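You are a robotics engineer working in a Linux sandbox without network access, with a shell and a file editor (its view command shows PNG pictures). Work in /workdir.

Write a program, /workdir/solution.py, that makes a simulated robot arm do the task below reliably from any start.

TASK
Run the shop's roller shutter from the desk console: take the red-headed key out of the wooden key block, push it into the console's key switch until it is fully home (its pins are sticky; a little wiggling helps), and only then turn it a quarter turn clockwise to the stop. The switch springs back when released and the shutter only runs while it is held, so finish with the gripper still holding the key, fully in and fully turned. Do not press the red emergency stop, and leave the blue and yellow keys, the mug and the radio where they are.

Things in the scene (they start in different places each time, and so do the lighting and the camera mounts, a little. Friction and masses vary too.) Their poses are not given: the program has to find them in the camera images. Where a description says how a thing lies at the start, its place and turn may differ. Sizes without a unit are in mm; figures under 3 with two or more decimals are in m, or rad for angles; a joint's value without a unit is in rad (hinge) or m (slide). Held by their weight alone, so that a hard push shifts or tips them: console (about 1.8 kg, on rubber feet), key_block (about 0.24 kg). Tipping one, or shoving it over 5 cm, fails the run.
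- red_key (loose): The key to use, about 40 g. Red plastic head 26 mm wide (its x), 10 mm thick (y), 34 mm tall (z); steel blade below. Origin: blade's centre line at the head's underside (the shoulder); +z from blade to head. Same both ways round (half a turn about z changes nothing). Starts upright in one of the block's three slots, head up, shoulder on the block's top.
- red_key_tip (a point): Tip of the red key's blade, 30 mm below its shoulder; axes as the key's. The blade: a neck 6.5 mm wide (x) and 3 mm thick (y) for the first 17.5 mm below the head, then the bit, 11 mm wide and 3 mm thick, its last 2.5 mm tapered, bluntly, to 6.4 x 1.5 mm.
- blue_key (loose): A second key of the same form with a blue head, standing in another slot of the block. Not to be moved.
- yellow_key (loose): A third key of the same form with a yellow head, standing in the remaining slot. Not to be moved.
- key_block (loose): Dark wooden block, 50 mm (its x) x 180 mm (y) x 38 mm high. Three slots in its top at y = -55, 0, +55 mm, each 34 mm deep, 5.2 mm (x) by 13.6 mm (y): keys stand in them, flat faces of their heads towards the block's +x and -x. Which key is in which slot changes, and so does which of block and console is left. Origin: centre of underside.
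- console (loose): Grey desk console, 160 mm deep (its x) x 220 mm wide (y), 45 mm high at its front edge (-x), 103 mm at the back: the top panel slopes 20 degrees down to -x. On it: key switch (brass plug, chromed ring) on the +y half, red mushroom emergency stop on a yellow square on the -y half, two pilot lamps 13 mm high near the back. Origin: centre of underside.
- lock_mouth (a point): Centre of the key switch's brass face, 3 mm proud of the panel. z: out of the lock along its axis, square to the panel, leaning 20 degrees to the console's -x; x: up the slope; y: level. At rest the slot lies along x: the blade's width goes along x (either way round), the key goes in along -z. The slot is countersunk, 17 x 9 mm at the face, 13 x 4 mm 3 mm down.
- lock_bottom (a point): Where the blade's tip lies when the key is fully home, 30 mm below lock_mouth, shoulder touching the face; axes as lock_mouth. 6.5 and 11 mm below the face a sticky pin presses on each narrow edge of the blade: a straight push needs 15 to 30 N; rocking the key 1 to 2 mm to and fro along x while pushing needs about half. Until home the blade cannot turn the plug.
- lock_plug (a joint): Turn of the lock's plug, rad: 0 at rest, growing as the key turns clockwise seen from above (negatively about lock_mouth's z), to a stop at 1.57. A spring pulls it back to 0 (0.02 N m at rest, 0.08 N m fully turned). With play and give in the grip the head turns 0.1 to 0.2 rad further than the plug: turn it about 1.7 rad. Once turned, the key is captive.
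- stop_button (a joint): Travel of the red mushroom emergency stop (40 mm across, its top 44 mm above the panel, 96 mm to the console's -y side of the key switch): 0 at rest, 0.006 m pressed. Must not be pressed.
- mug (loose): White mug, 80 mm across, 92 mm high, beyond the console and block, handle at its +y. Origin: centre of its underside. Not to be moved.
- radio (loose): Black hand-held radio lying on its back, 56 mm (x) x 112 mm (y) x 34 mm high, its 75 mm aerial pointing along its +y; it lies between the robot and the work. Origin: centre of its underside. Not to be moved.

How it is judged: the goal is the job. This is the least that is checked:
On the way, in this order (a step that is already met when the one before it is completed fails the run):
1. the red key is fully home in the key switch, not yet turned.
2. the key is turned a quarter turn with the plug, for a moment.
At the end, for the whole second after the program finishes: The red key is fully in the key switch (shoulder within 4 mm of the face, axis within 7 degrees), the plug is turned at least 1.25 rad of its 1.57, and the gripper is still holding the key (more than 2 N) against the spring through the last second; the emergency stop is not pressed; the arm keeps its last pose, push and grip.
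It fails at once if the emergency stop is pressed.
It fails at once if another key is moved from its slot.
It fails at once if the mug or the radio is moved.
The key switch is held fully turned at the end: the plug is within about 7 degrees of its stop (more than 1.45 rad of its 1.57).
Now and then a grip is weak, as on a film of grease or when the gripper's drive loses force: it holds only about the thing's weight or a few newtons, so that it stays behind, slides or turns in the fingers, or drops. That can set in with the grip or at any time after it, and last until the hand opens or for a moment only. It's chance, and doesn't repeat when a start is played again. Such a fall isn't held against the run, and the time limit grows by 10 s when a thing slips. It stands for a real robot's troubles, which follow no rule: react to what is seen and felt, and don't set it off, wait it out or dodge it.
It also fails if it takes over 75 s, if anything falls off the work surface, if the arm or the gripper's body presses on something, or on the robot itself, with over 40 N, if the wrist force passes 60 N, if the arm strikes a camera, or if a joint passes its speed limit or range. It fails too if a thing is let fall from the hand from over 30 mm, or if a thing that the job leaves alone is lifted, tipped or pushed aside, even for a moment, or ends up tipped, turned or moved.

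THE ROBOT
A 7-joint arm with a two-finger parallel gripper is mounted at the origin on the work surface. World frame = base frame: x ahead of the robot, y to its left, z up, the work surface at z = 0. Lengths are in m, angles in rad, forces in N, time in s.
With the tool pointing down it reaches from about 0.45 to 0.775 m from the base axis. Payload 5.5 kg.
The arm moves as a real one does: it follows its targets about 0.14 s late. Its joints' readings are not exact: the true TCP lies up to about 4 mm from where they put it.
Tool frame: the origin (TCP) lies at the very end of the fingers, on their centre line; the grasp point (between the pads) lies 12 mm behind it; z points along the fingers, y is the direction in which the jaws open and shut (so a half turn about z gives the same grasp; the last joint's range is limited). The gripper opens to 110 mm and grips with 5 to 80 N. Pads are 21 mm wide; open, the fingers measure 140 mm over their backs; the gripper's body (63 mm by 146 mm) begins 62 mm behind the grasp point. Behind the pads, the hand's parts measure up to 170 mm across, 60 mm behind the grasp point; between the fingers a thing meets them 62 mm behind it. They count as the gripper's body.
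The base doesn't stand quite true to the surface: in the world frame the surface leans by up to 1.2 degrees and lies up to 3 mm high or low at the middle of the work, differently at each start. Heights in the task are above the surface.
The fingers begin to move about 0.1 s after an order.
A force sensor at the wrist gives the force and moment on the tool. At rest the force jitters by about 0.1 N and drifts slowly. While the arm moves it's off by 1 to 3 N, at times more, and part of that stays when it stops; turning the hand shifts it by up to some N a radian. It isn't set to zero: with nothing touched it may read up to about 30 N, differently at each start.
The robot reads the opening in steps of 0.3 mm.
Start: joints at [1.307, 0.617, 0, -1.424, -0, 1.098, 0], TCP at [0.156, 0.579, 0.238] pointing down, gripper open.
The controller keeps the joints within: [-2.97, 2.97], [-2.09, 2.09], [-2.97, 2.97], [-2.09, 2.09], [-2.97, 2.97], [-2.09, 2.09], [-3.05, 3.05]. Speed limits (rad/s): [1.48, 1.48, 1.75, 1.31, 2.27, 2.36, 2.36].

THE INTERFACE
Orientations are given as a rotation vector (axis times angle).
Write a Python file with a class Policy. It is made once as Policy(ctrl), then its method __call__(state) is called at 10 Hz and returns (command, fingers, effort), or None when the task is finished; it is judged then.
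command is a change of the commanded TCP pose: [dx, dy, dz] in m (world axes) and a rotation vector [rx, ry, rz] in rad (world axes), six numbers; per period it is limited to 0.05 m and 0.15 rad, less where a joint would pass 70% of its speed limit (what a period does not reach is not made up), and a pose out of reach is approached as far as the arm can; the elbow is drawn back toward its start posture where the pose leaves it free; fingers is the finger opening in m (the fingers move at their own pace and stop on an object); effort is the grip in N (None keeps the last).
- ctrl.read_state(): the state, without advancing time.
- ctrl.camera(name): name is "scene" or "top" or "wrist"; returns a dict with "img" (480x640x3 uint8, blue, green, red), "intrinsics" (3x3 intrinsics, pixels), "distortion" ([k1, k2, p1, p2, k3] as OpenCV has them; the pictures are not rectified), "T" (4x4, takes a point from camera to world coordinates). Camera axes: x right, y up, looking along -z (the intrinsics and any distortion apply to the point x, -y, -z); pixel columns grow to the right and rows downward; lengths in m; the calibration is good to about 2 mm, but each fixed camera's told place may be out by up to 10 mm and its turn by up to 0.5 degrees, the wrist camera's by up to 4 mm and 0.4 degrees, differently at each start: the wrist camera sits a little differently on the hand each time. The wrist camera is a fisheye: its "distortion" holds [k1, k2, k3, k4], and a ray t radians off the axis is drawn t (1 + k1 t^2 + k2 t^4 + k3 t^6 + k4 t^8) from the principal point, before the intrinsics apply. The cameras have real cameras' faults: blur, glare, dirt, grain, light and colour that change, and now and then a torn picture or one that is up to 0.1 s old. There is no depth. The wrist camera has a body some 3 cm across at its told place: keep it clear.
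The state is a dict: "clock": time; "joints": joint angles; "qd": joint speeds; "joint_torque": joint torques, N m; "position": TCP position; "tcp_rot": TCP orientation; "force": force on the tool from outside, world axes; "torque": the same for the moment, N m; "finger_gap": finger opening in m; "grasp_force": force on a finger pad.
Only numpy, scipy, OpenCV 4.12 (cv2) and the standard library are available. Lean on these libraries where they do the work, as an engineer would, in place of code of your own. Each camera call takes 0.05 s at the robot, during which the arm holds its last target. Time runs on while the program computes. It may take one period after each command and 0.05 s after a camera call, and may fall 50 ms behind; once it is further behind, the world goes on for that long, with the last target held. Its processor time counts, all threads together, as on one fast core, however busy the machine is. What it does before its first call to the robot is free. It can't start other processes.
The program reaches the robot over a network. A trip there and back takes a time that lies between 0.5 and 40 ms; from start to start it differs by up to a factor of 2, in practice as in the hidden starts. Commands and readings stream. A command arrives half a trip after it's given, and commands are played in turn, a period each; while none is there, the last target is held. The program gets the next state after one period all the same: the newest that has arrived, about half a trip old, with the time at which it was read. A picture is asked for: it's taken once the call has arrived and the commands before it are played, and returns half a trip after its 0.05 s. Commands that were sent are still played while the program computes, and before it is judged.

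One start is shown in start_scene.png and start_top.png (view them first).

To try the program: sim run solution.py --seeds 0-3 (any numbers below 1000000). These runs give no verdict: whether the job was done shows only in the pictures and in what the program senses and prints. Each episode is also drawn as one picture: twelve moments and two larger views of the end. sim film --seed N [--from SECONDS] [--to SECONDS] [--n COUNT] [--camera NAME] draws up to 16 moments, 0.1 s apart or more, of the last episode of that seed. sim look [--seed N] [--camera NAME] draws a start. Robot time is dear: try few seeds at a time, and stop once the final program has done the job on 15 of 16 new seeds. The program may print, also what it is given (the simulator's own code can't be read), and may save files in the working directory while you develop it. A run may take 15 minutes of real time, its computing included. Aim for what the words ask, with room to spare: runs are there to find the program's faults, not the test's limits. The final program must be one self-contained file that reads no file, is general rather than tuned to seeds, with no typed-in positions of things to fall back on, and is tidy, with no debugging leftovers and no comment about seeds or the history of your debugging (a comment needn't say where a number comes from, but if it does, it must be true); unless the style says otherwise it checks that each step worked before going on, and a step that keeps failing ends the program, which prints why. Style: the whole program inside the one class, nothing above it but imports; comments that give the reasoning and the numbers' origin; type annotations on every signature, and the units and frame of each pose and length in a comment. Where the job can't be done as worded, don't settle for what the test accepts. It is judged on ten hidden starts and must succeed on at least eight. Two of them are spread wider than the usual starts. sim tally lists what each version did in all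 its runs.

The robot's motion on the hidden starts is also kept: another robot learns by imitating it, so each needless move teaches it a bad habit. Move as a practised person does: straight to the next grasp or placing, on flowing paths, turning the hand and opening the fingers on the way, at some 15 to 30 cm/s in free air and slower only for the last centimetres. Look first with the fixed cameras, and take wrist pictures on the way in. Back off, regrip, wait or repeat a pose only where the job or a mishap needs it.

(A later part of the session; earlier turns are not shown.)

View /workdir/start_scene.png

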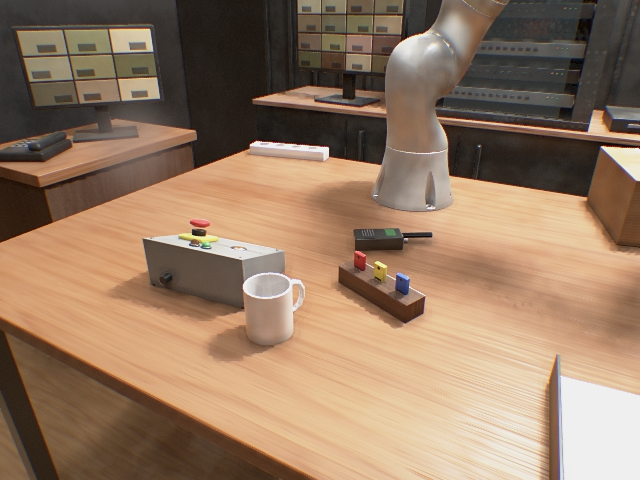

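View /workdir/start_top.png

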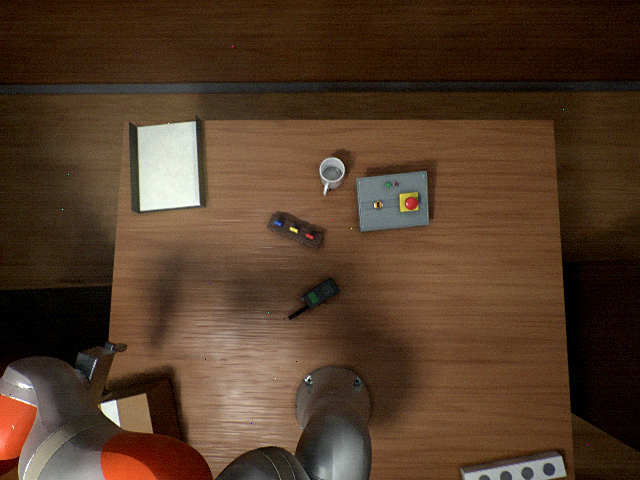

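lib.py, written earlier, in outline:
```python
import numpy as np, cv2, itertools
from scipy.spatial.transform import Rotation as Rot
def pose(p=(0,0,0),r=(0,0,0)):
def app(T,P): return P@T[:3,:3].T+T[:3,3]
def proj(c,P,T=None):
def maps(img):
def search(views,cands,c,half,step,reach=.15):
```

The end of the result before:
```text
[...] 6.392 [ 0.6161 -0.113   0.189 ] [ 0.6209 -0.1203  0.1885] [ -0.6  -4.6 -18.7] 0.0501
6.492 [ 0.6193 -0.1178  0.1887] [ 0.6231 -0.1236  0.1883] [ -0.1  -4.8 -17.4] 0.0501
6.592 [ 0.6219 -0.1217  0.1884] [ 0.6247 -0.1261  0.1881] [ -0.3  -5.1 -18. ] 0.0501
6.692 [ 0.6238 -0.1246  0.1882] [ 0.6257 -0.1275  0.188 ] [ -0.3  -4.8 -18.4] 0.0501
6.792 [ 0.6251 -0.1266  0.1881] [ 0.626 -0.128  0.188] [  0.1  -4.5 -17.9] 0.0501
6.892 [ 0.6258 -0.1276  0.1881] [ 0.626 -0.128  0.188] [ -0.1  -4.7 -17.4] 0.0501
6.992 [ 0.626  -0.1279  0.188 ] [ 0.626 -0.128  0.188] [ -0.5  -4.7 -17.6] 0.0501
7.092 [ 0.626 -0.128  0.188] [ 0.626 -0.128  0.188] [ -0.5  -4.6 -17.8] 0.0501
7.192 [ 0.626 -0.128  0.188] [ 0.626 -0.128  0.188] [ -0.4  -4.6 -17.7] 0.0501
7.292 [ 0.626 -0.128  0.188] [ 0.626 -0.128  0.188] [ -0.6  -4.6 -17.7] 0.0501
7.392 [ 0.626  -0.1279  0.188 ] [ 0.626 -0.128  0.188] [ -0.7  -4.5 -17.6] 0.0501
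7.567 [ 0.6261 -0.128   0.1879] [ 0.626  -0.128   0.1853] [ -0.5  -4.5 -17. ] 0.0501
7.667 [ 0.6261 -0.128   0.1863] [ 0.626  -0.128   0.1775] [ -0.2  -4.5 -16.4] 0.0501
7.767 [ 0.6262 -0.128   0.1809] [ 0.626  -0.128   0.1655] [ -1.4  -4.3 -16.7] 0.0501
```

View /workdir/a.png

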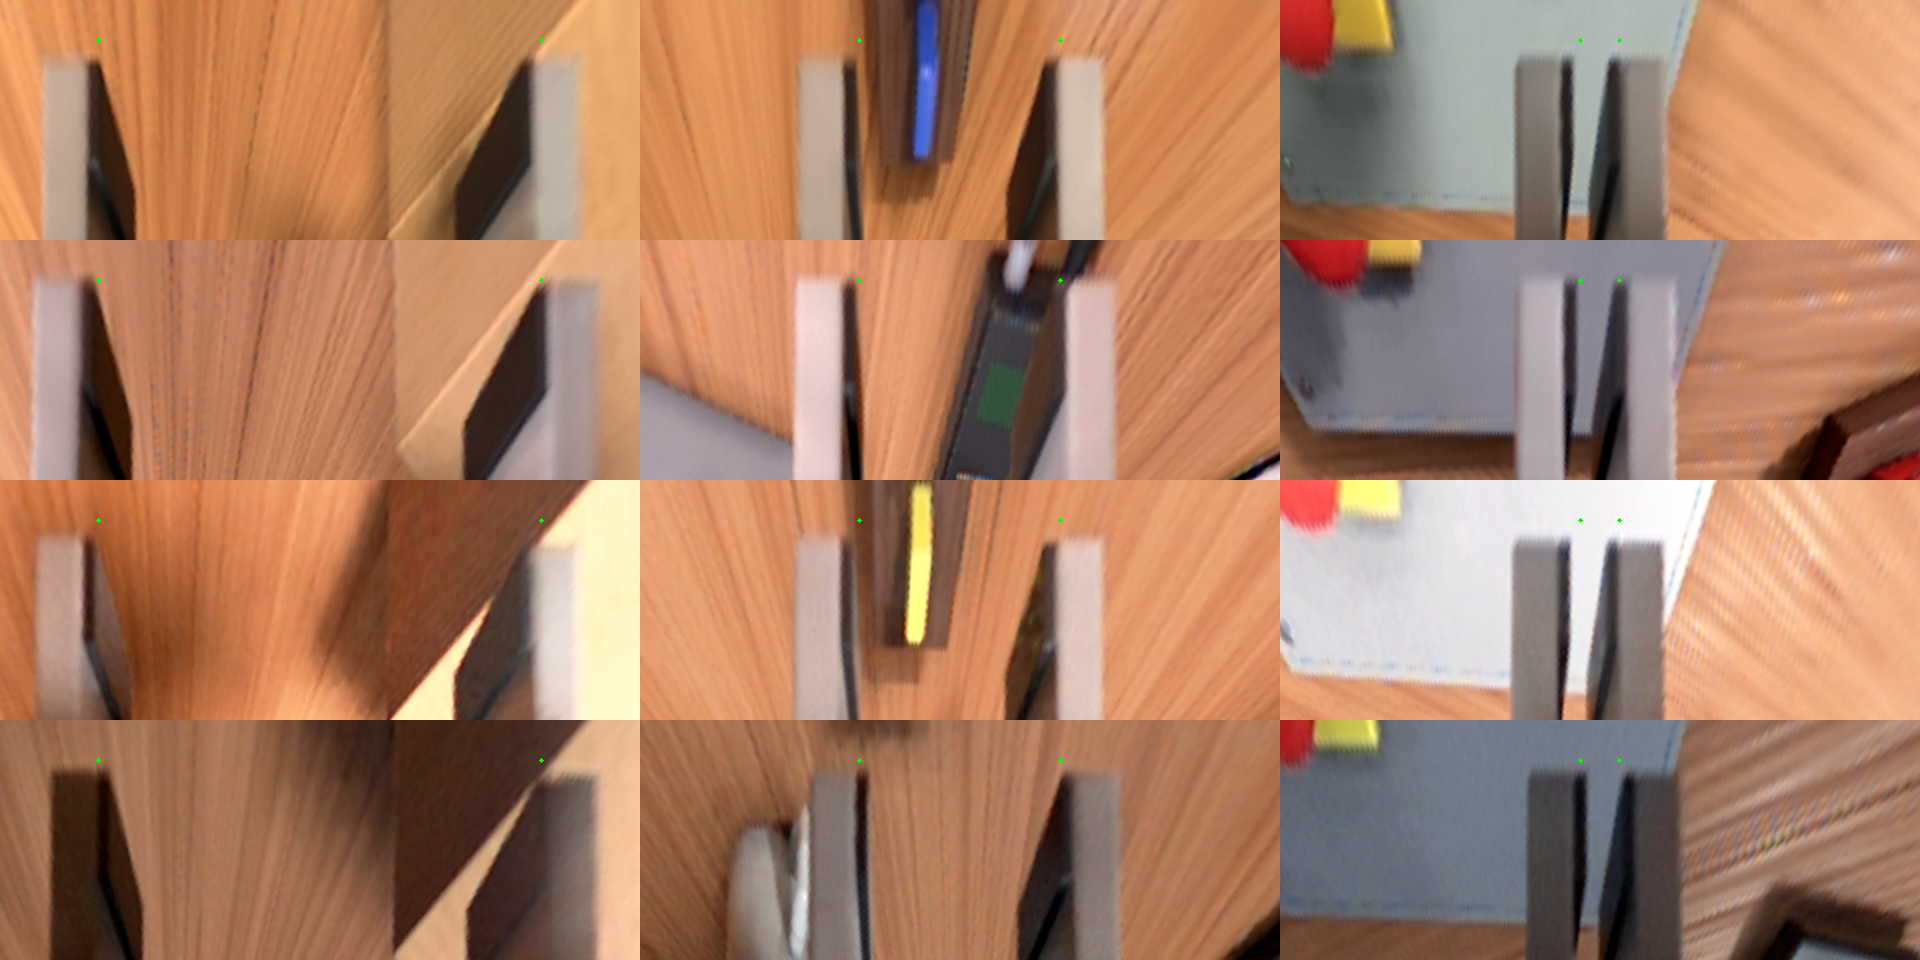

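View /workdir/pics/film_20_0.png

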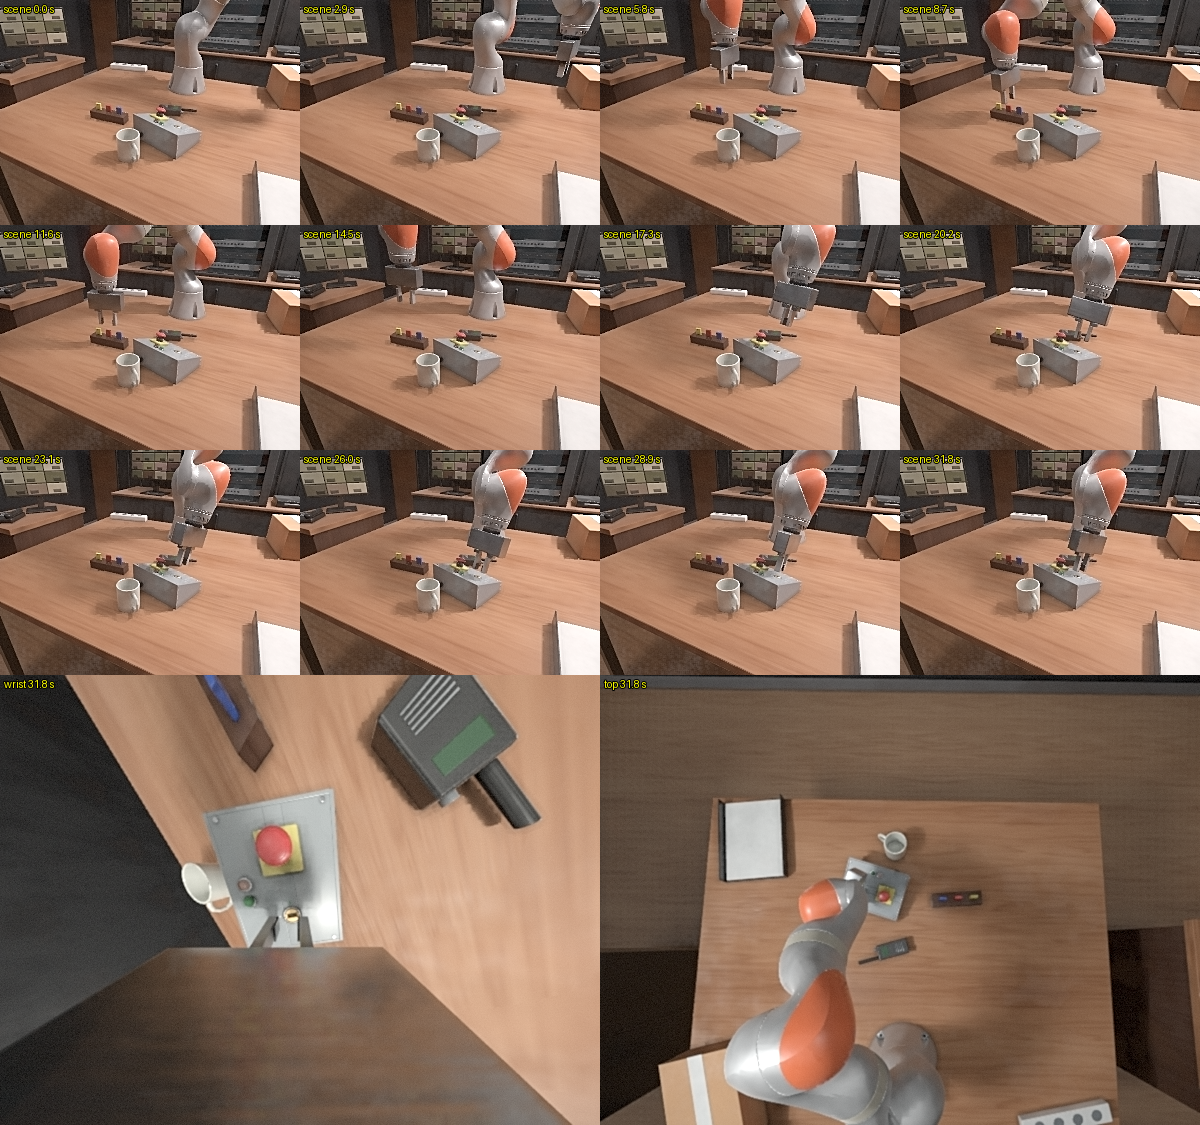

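```bash
cd /workdir; cat > v.py <<'E'
from lib import *
def G(phi,a): return pose(r=(0,0,phi))@pose((0,0,.021),(0,a+np.pi,0))@pose((0,0,.012))
def dmin(L,g):
    return min(np.linalg.norm(app(L@pose((0,0,h),(0,0,-t))@g,np.array([0,0,-.2835]))-[0,0,.36]) for h,t in((.03,0),(0,0),(0,.8),(0,1.7)))
for yaw in(-15,0,15):
  print('yaw',yaw)
  for x in(.44,.46,.48,.50,.52):
    row=''
    for y in np.arange(-.25,.26,.05):
        L=pose((x,y,0),(0,0,np.radians(yaw)))@PANEL@pose((0,.048,.003))
        o=[]
        for phi in(0,np.pi/2):
            o.append(next((a for a in range(0,60,5) if dmin(L,G(phi,np.radians(a)))>.419),99))
        row+=' %2d/%2d'%tuple(o)
    print(x,row)
E
python3 v.py
```

```text
yaw -15
0.44  20/45 35/45 50/40 99/35 99/30 99/25 99/20 99/10 99/ 5  0/ 0  0/ 0
0.46  10/35 30/35 45/35 55/30 99/25 99/20 99/15 99/ 5  0/ 0  0/ 0  0/ 0
0.48   0/ 0 15/25 35/25 50/20 55/20 99/15 99/10  0/ 0  0/ 0  0/ 0  0/ 0
0.5   0/ 0  0/ 0 20/10 40/10 50/10 99/ 5  0/ 0  0/ 0  0/ 0  0/ 0  0/ 0
0.52   0/ 0  0/ 0  0/ 0  0/ 0  0/ 0  0/ 0  0/ 0  0/ 0  0/ 0  0/ 0  0/ 0
yaw 0
0.44  15/99 25/99 35/99 45/99 55/50 99/45 99/35 99/25 99/15 99/ 5  0/ 0
0.46   5/99 20/99 30/99 40/55 45/45 55/35 99/30 99/20 99/10  0/ 0  0/ 0
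0.48   0/ 0 10/55 20/50 30/45 40/40 50/30 55/20 99/15 99/ 5  0/ 0  0/ 0
0.5   0/ 0  5/45 10/45 20/35 30/30 40/25 45/15 50/ 5  0/ 0  0/ 0  0/ 0
0.52   0/ 0  0/ 0  0/ 0  5/25 15/20 25/10  0/ 0  0/ 0  0/ 0  0/ 0  0/ 0
yaw 15
0.44  10/99 15/99 25/99 30/99 40/99 45/99 50/55 55/45 55/30 55/20 55/ 5
0.46   5/99 10/99 20/99 25/99 35/99 40/99 45/50 50/40 50/25 50/10  0/ 0
0.48   0/ 0  5/99 15/99 20/99 25/99 35/55 35/45 40/30 40/20  0/ 0  0/ 0
0.5   0/ 0  0/ 0  5/99 15/99 20/99 25/50 30/35 30/25  5/ 5  0/ 0  0/ 0
0.52   0/ 0  0/ 0  0/ 0  5/99 10/50 15/40 15/25  5/10  0/ 0  0/ 0  0/ 0
```

```bash
cd /workdir; cat > fit.py <<'E'
from lib import *
def proj(c,P,T=None):
    T=c['T'] if T is None else T
    x,y,z=np.moveaxis((P-T[:3,3])@T[:3,:3]*[1,-1,-1],-1,0)
    K,k=c['intrinsics'],c['distortion']
    r=np.hypot(x,y)+1e-12;t=np.arctan2(r,z)
    s=t*np.polyval([*k[::-1],1],t*t)/r
    return np.stack([x*s*K[0,0]+K[0,2],y*s*K[1,1]+K[1,2]],-1)
def lines(pts,step=.004,closed=True):
    pts=np.array(pts,float);o=[]
    for a,b in zip(pts,np.roll(pts,-1,0)) if closed else zip(pts,pts[1:]):
        L=np.linalg.norm(b-a);n=max(2,int(L/step))
        o+=[np.r_[a+(b-a)*(i+1)/(n+1),(b-a)/L] for i in range(n)]
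    return np.array(o)
def circle(c,r,n=24):
    a=np.arange(n)*2*np.pi/n
    return np.c_[np.array(c)+r*np.c_[np.cos(a),np.sin(a),0*a],-np.sin(a),np.cos(a),0*a]
def rect(c,hx,hy,step=.004): return lines(np.array(c)+[[-hx,-hy,0],[hx,-hy,0],[hx,hy,0],[-hx,hy,0]],step)
def box(lo,hi,step=.003):
    o=[]
    for ax in range(3):
        for s in itertools.product((0,1),repeat=2):
            a=np.array(lo,float);r=[i for i in range(3) if i!=ax]
            for i,k in zip(r,s): a[i]=(lo,hi)[k][i]
            b=a.copy();b[ax]=hi[ax];o.append(lines([a,b],step,False))
    return np.vstack(o)
def hidden(eye,P,boxes):
    h=np.zeros(len(P),bool)
    for lo,hi in boxes:
        with np.errstate(all='ignore'):
            a=(np.array(lo)-eye)/(P-eye);b=(np.array(hi)-eye)/(P-eye)
        h|=np.minimum(a,b).max(1).clip(0)<np.maximum(a,b).min(1).clip(None,1)-.002
    return h
def handboxes(g,m=0):
    B=[((-.0315,-.073,-.14),(.0315,.073,-.074)),((-.0105,g/2,-.074),(.0105,g/2+.015,0)),((-.0105,-g/2-.015,-.074),(.0105,-g/2,0))]
    return [(np.array(a)-m,np.array(b)+m) for a,b in B]
def draw(img,uv,s=3,col=(0,255,0)):
    for u,v in uv: cv2.circle(img,(int((u+.5)*s),int((v+.5)*s)),1,col,-1)
E
cat > v.py <<'E'
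import pickle,glob
from fit import *
E=[pickle.load(open(f,'rb')) for f in sorted(glob.glob('d/e*.pk'))]
t=[]
for e in E:
    p=e[1][1];s=p['st'];C=np.linalg.inv(pose(s['position'],s['tcp_rot']))@p['T']
    B=handboxes(s['finger_gap']);M=np.vstack([box(*b) for b in B]);M=M[~hidden(C[:3,3],M[:,:3],B)]
    im=cv2.resize(p['img'],None,fx=3,fy=3,interpolation=cv2.INTER_CUBIC);draw(im,proj(p,M[:,:3],C));t.append(im[840:1300])
cv2.imwrite('a.png',np.vstack(t))
t=[]
for e in E:
  for k in(5,6):
    p=e[1][k];C=e[3];L=pose((C[1],C[2],0),(0,0,C[3]))@PANEL
    X,Y=np.meshgrid(np.arange(.1,-.1,-.0004),np.arange(.125,-.125,-.0004),indexing='ij')
    t.append(cv2.remap(p['img'],proj(p,app(L,np.dstack([X,Y,X*0]))).astype(np.float32),None,cv2.INTER_CUBIC))
cv2.imwrite('b.png',np.vstack([np.hstack(t[0::2][:3]),np.hstack(t[1::2][:3])]))
t=[cv2.resize(e[1][2]['img'][80:360,220:380],None,fx=3,fy=3,interpolation=cv2.INTER_CUBIC) for e in E]
cv2.imwrite('c.png',np.hstack(t))
E
python3 v.py
```

View /workdir/a.png

View /workdir/b.png

View /workdir/c.png

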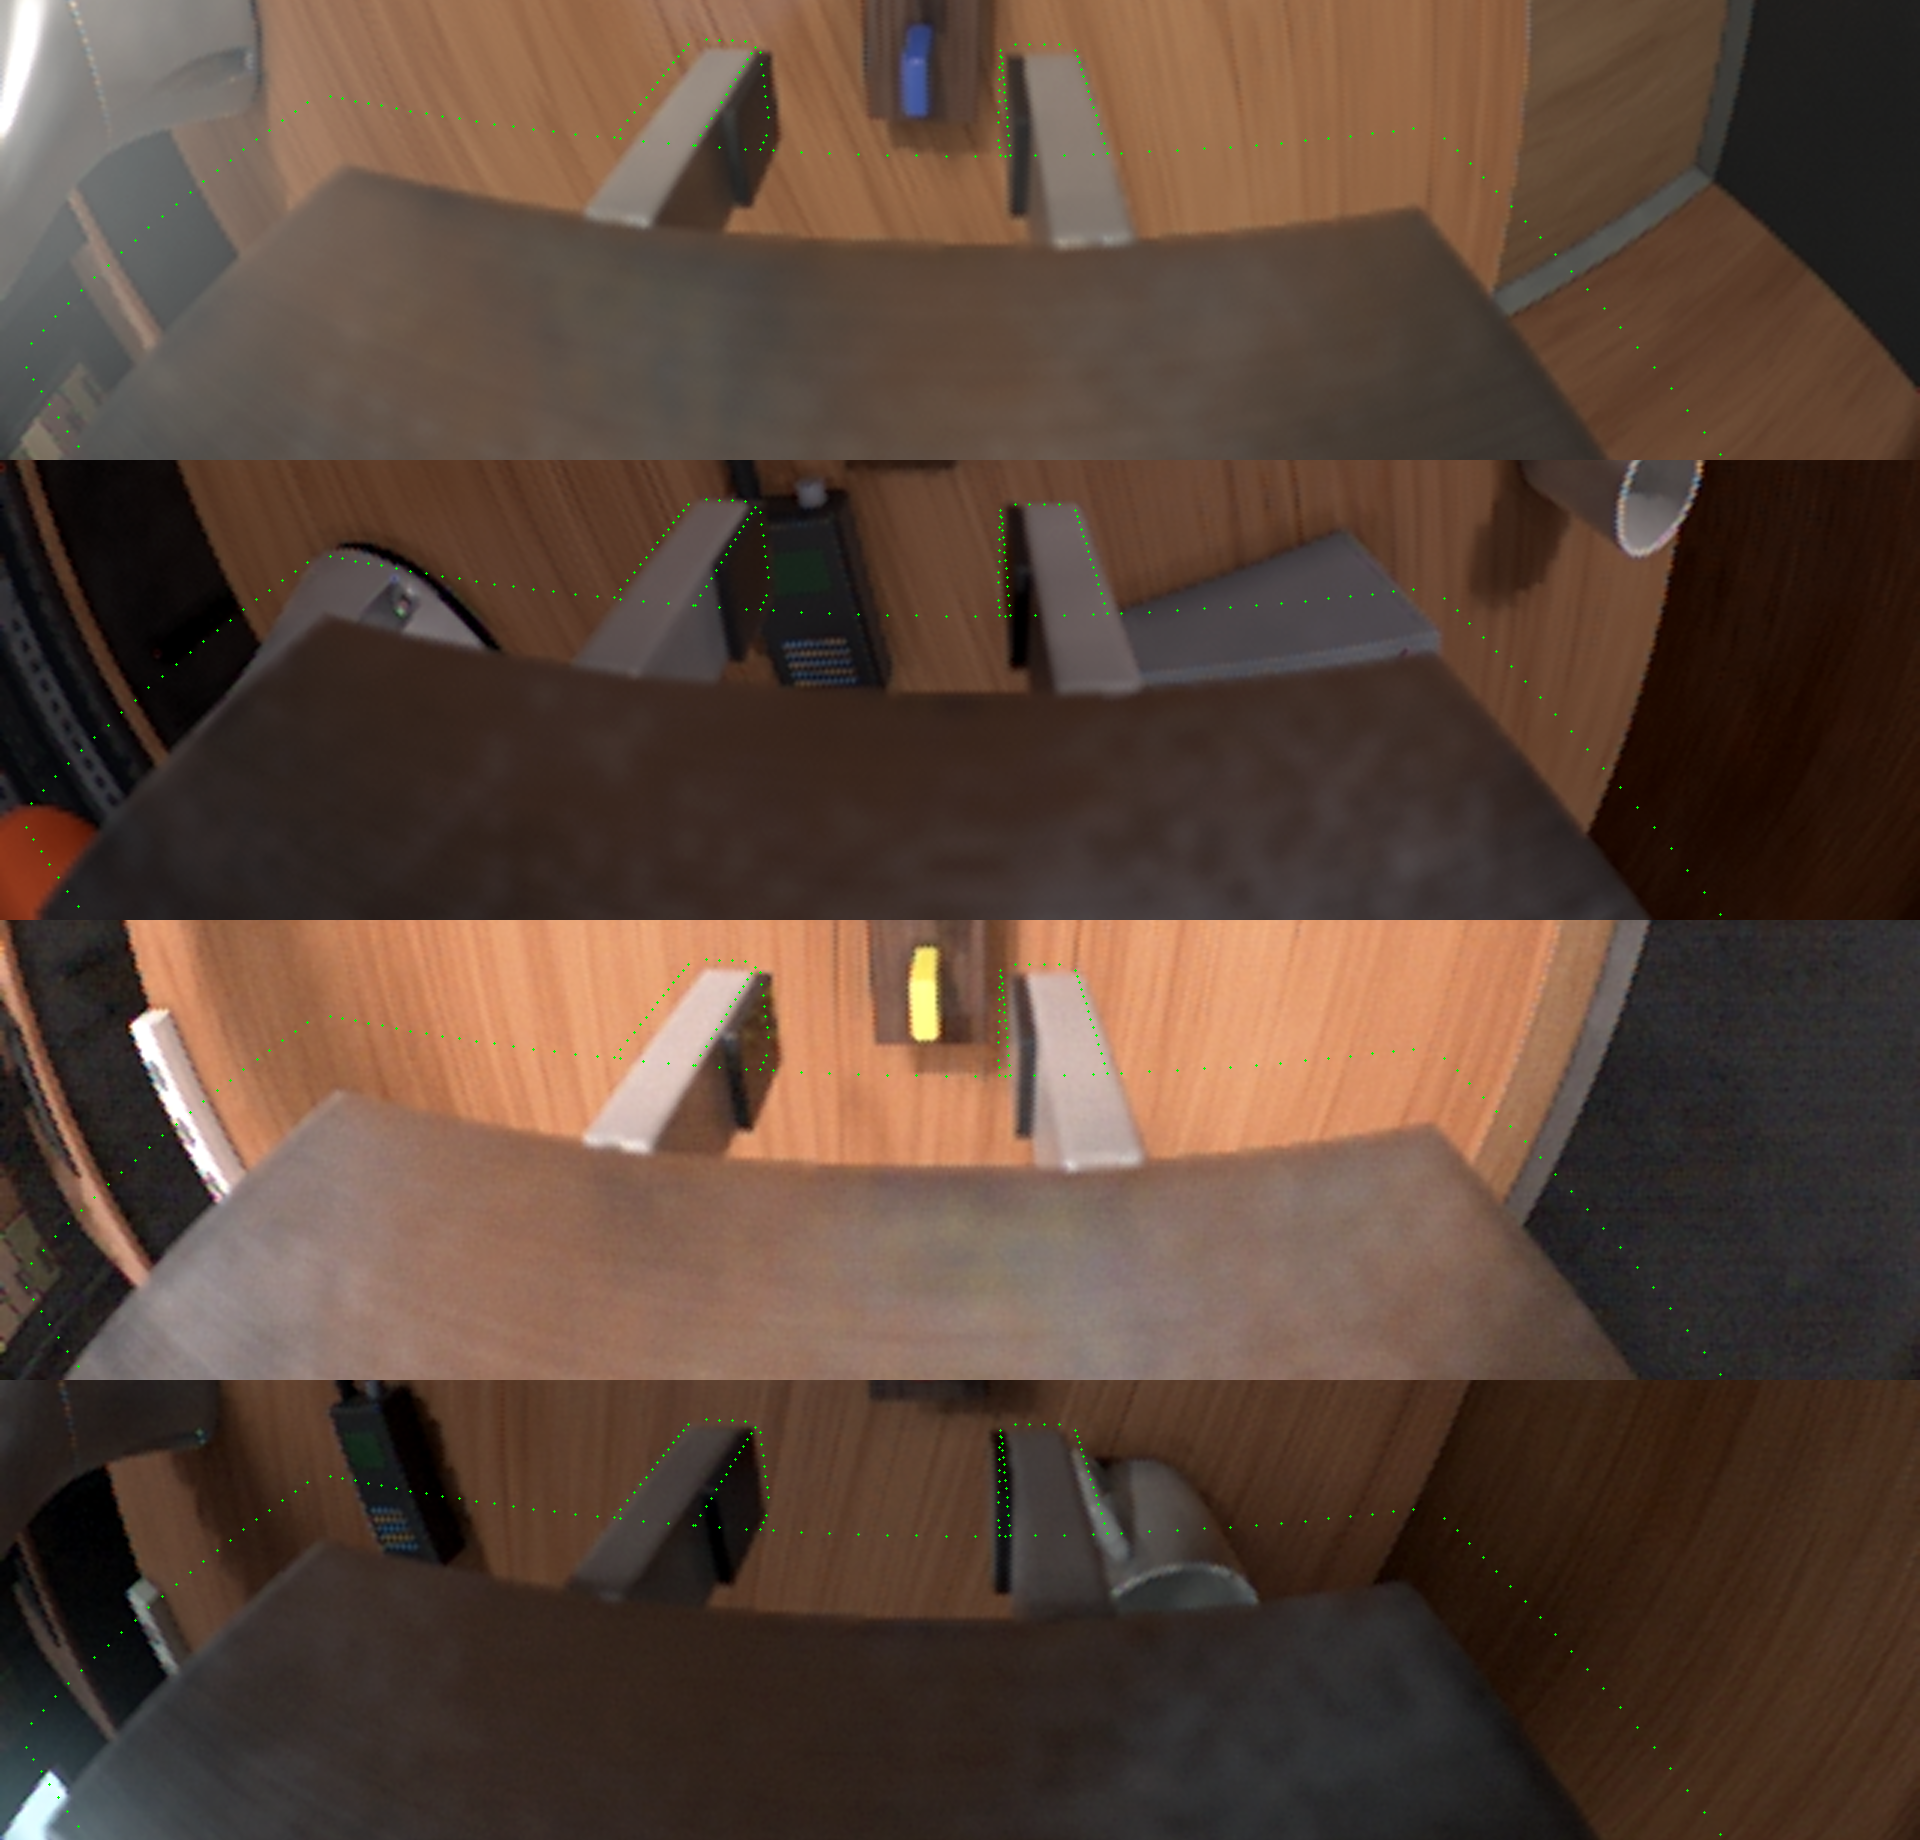

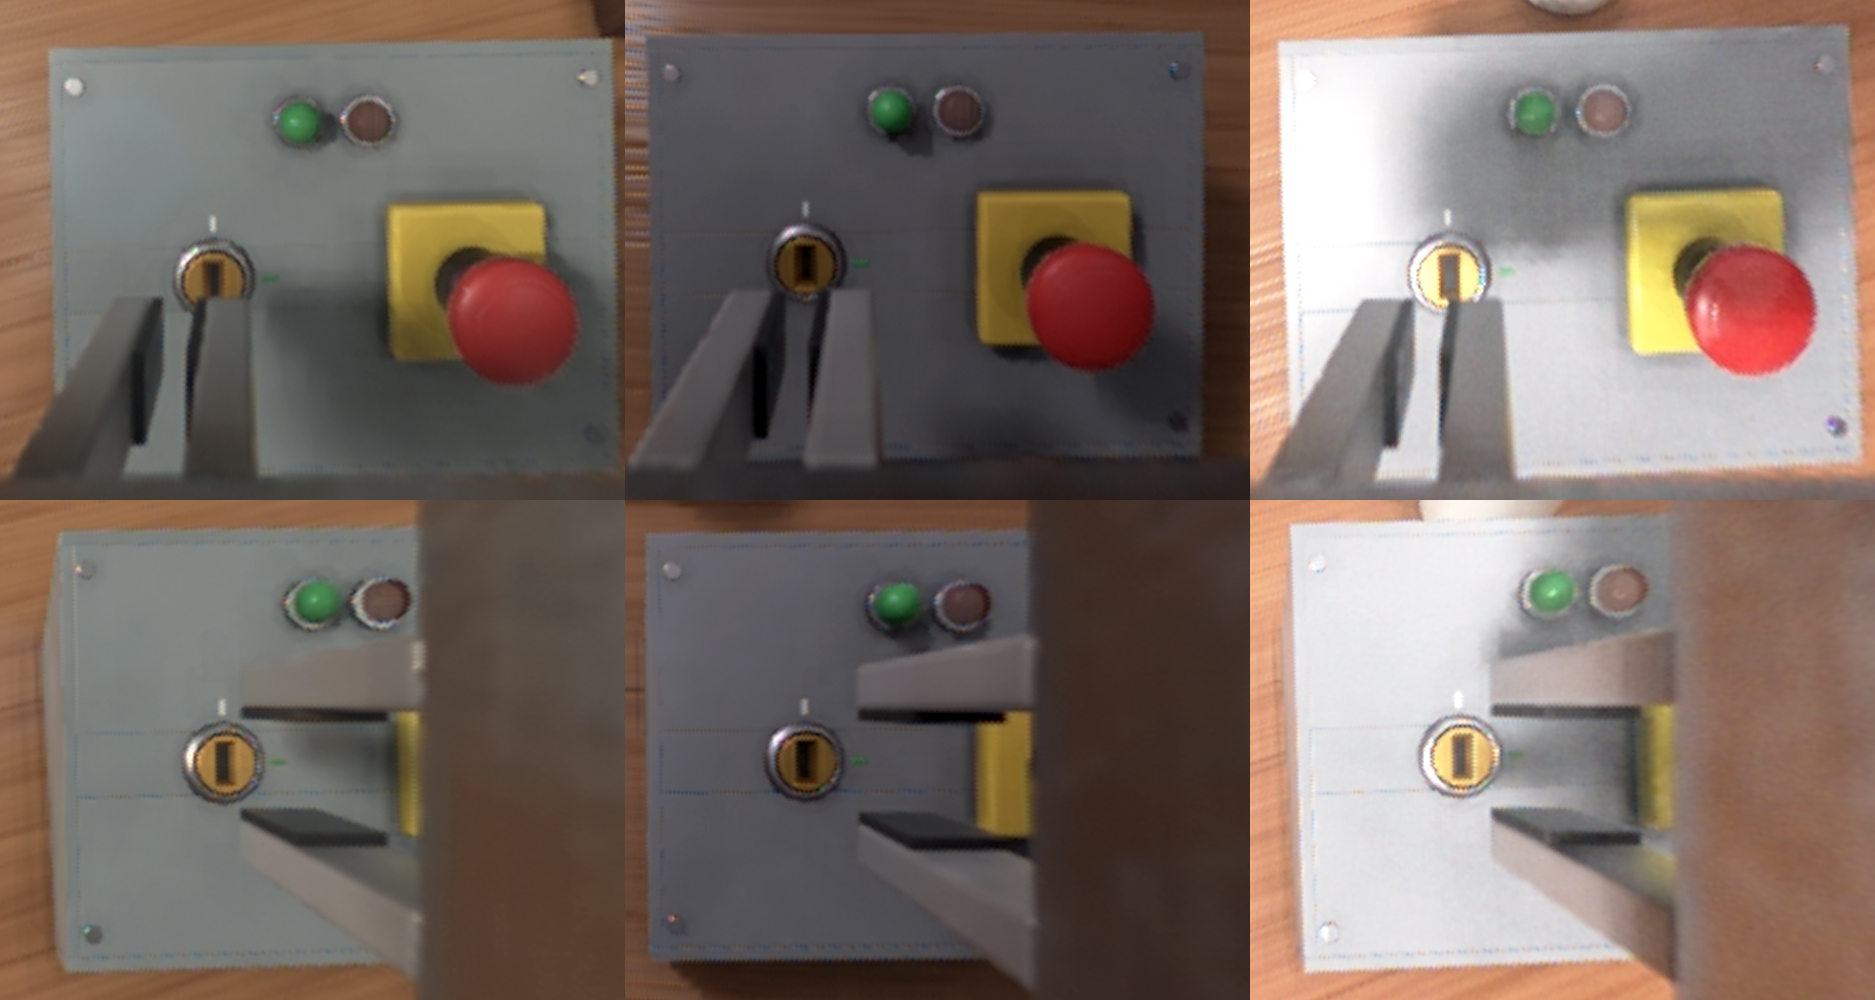

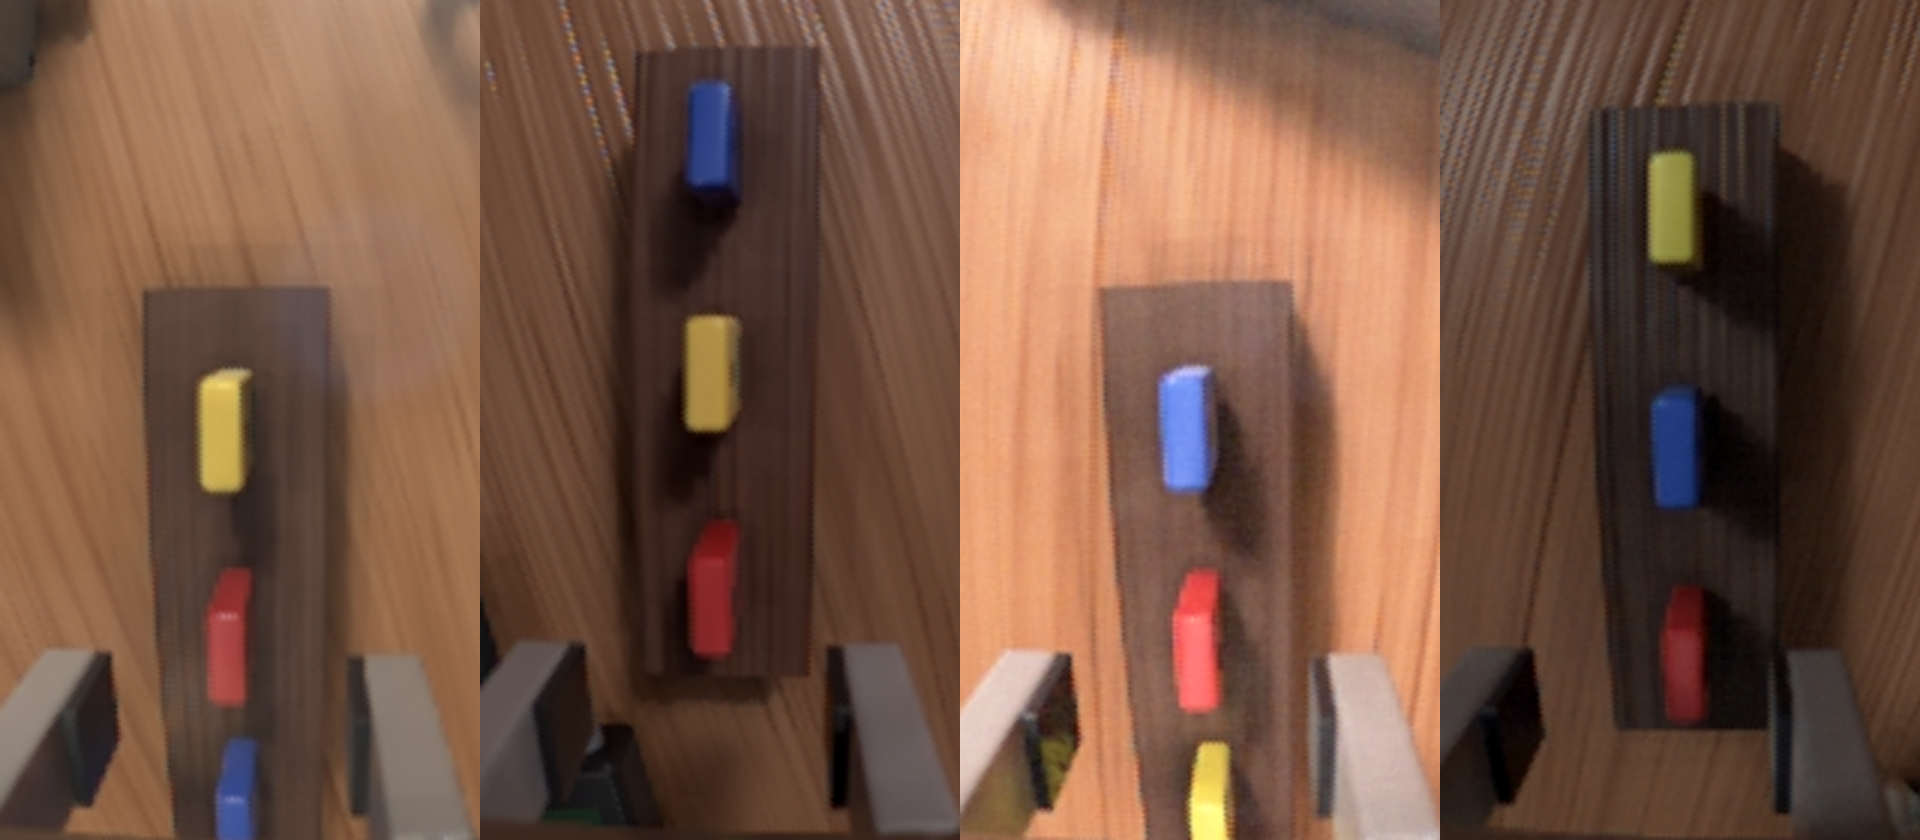

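```bash
cd /workdir; cat >> fit.py <<'E'
def prep(c):
    c['f']=cv2.GaussianBlur(np.sqrt(c['img'].astype(np.float32)+8),(0,0),.8);return c
def measure(c,M,T,win):
    "M in frame of T(camera pose). returns uv,n,offset,weight"
    uv=proj(c,M[:,:3],T);t=proj(c,M[:,:3]+1e-4*M[:,3:],T)-uv;t/=np.linalg.norm(t,axis=1)[:,None];n=t[:,::-1]*[1,-1]
    s=np.arange(-int(4*win+2),int(4*win+2)+1)*.5
    base=uv[:,None]+s[:,None]*n[:,None]
    pr=sum(cv2.remap(c['f'],(base+k*t[:,None]).astype(np.float32),None,cv2.INTER_LINEAR,borderMode=cv2.BORDER_REPLICATE) for k in(-1.5,0,1.5))/3
    g=np.linalg.norm(pr[:,2:]-pr[:,:-2],axis=2);s=s[1:-1]
    pk=(g[:,1:-1]>=g[:,2:])&(g[:,1:-1]>=g[:,:-2])
    sc=pk*g[:,1:-1]*np.exp(-.5*(s[1:-1]/win)**2)
    j=sc.argmax(1)+1;i=np.arange(len(M));a,b,d=g[i,j-1],g[i,j],g[i,j+1]
    off=s[j]+.25*np.clip((a-d)/(a-2*b+d-1e-9),-1,1)
    w=(sc.max(1)>0)*b*b/(b*b+.4**2)*(np.abs(uv-[320,240])<[315,235]).all(1)
    return uv,n,off,w
def fit(c,M,Tc,T0,sig,wins,hide=None):
    d=np.zeros(6);sig=np.array(sig)
    cam=lambda d:np.linalg.inv(T0@pose(d[:3],d[3:]))@Tc
    for win in wins:
        uv,n,off,w=measure(c,M,cam(d),win)
        J=np.stack([((proj(c,M[:,:3],cam(d+e*1e-5))-uv)*n).sum(1)/1e-5 for e in np.eye(6)],1)
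        s=np.zeros(6)
        for k in range(4):
            r=off-J@s;W=w/(1+(r/(win*(1 if k==0 else .4)))**2)/1.5**2
            s=np.linalg.solve(J.T@(J*W[:,None])+np.diag(sig**-2.),J.T@(W*off)-d/sig**2)
        d+=s
    r=off-J@s
    return T0@pose(d[:3],d[3:]),d,float(np.mean(w*(np.abs(r)<1)))
def L(a,b,n): 
    a=np.array(a,float);b=np.array(b,float);return np.c_[a+(b-a)*((np.arange(n)+.7)/(n+.4))[:,None],np.tile((b-a)/np.linalg.norm(b-a),(n,1))]
def hand(g,h):
    bx,bz,by,bx2,fx,ft,fz,pl,pi=h;o=[L((bx,-by,bz),(bx,by,bz),40)]
    for s in(-1,1):
        y=s*(g/2+pi);Y=s*(g/2+ft)
        o+=[L((bx,s*by,bz),(bx,s*bx2,bz-.03),12),L((-fx,y,fz),(-fx,Y,fz),8),L((-fx,Y,fz),(-fx,Y,-.045),12),L((-fx,y,fz),(fx,y,fz),8),L((fx,y,fz),(fx,y,-pl),6)]
    return np.vstack(o)
E
cat > v.py <<'E'
import pickle,glob
from fit import *
from scipy.optimize import least_squares
np.set_printoptions(precision=2,suppress=True,linewidth=200)
E=[pickle.load(open(f,'rb')) for f in sorted(glob.glob('d/e*.pk'))]
D=[pickle.load(open(f,'rb')) for f in sorted(glob.glob('d/p*.pk'))]
V=[]
for i,d in enumerate(D): d['wrist']['st']=d['st'];V.append((i,prep(d['wrist'])))
ids=[int(d['top']['T'][0,3]*1e4) for d in D]
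for f,e in zip(sorted(glob.glob('d/e*.pk')),E):
    for k in(1,3,4,6,7): V.append((ids.index(int(f[3:7])),prep(e[1][k])))
s=V[0][1]['st'];C=np.linalg.inv(pose(s['position'],s['tcp_rot']))@V[0][1]['T']
h=np.array([-.022,-.074,.073,.073,.0105,.015,0,.025,0]);ds=np.zeros((16,6))
for win in(10,8,6,4,3,2,1.5,1.5):
    ms=[measure(c,hand(c['st']['finger_gap'],h),C@pose(ds[i,:3],ds[i,3:]),win) for i,c in V]
    def res(x):
        h=x[:9];ds=x[9:].reshape(-1,6);r=[]
        for (i,c),(uv,n,off,w) in zip(V,ms):
            r.append((((proj(c,hand(c['st']['finger_gap'],h)[:,:3],C@pose(ds[i,:3],ds[i,3:]))-uv)*n).sum(1)-off)*np.sqrt(w))
        return np.concatenate(r+[(ds/([.002]*3+[.0035]*3)).ravel(),(h[[4,6]]-[.0105,0])/.00002])
    x=least_squares(res,np.r_[h,ds.ravel()],loss='soft_l1',f_scale=win*.3,x_scale=.001,max_nfev=4).x
    h=x[:9];ds=x[9:].reshape(-1,6);print(h*1e3,np.median(np.abs(res(x))))
print(ds*1e3,ds.mean(0)*1e3)
t=[]
for i,c in V[12:20]:
    im=cv2.resize(c['img'],None,fx=3,fy=3,interpolation=cv2.INTER_CUBIC);draw(im,proj(c,hand(c['st']['finger_gap'],h)[:,:3],C@pose(ds[i,:3],ds[i,3:])));t.append(im[860:1200,100:1700])
cv2.imwrite('a.png',np.vstack(t[2:]))
E
time python3 v.py
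```

View /workdir/a.png

```text
[-22.3  -75.06  73.4   74.18  10.32  13.82  -0.05  25.     0.2 ] 1.2461317318910727
[-23.84 -75.43  72.52  72.92  10.53  14.87   0.08  25.     0.17] 0.665468801127157
[-23.84 -75.43  72.52  72.92  10.53  14.87   0.08  25.     0.17] 0.6170468613209299
[-23.84 -75.43  72.52  72.92  10.53  14.87   0.08  25.     0.17] 0.5855922975081516
[-23.84 -75.43  72.52  72.92  10.53  14.87   0.08  25.     0.17] 0.5690864137245852
[-24.09 -77.34  71.13  71.77  10.33  14.41  -1.25  25.    -0.37] 0.4357520679358903
[-24.09 -77.34  71.13  71.77  10.33  14.41  -1.25  25.    -0.37] 0.4104939539764406
[-24.09 -77.34  71.13  71.77  10.33  14.41  -1.25  25.    -0.37] 0.4104939539764406
[[ 1.26  0.97  0.36 -0.5  -0.95 -2.1 ]
 [-3.05  1.5   2.39  2.79  0.11 -0.02]
 [-1.93 -3.52  2.33  0.09  0.67  0.29]
 [-1.62  2.35  1.42 -1.54  1.7   1.94]
 [-1.44 -0.63 -1.51 -0.64 -0.36 -1.75]
 [-1.57 -1.22  2.46 -0.4  -0.11 -1.66]
 [-0.39 -0.43 -0.08 -0.01 -0.37 -1.01]
 [-2.73  0.23 -2.01  0.08 -0.31 -1.41]
 [ 0.35  0.45  0.2  -0.03  0.3   0.39]
 [-2.94 -0.12 -0.68 -0.3   0.41 -0.35]
 [ 1.05  1.07  2.91  0.05 -0.65 -1.27]
 [-4.61 -0.52 -2.66 -0.21  0.48 -0.37]
 [-0.98 -1.22 -2.55 -0.06 -0.37 -0.77]
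 [-2.29  2.02  2.95  0.34  0.75 -0.05]
 [-2.11  1.17  0.23 -0.    0.22 -0.65]
 [ 2.17 -0.9  -1.88  0.56 -1.   -0.8 ]] [-1.3   0.07  0.24  0.01  0.03 -0.6 ]

real	1m13.774s
user	1m17.330s
sys	0m1.911s
```

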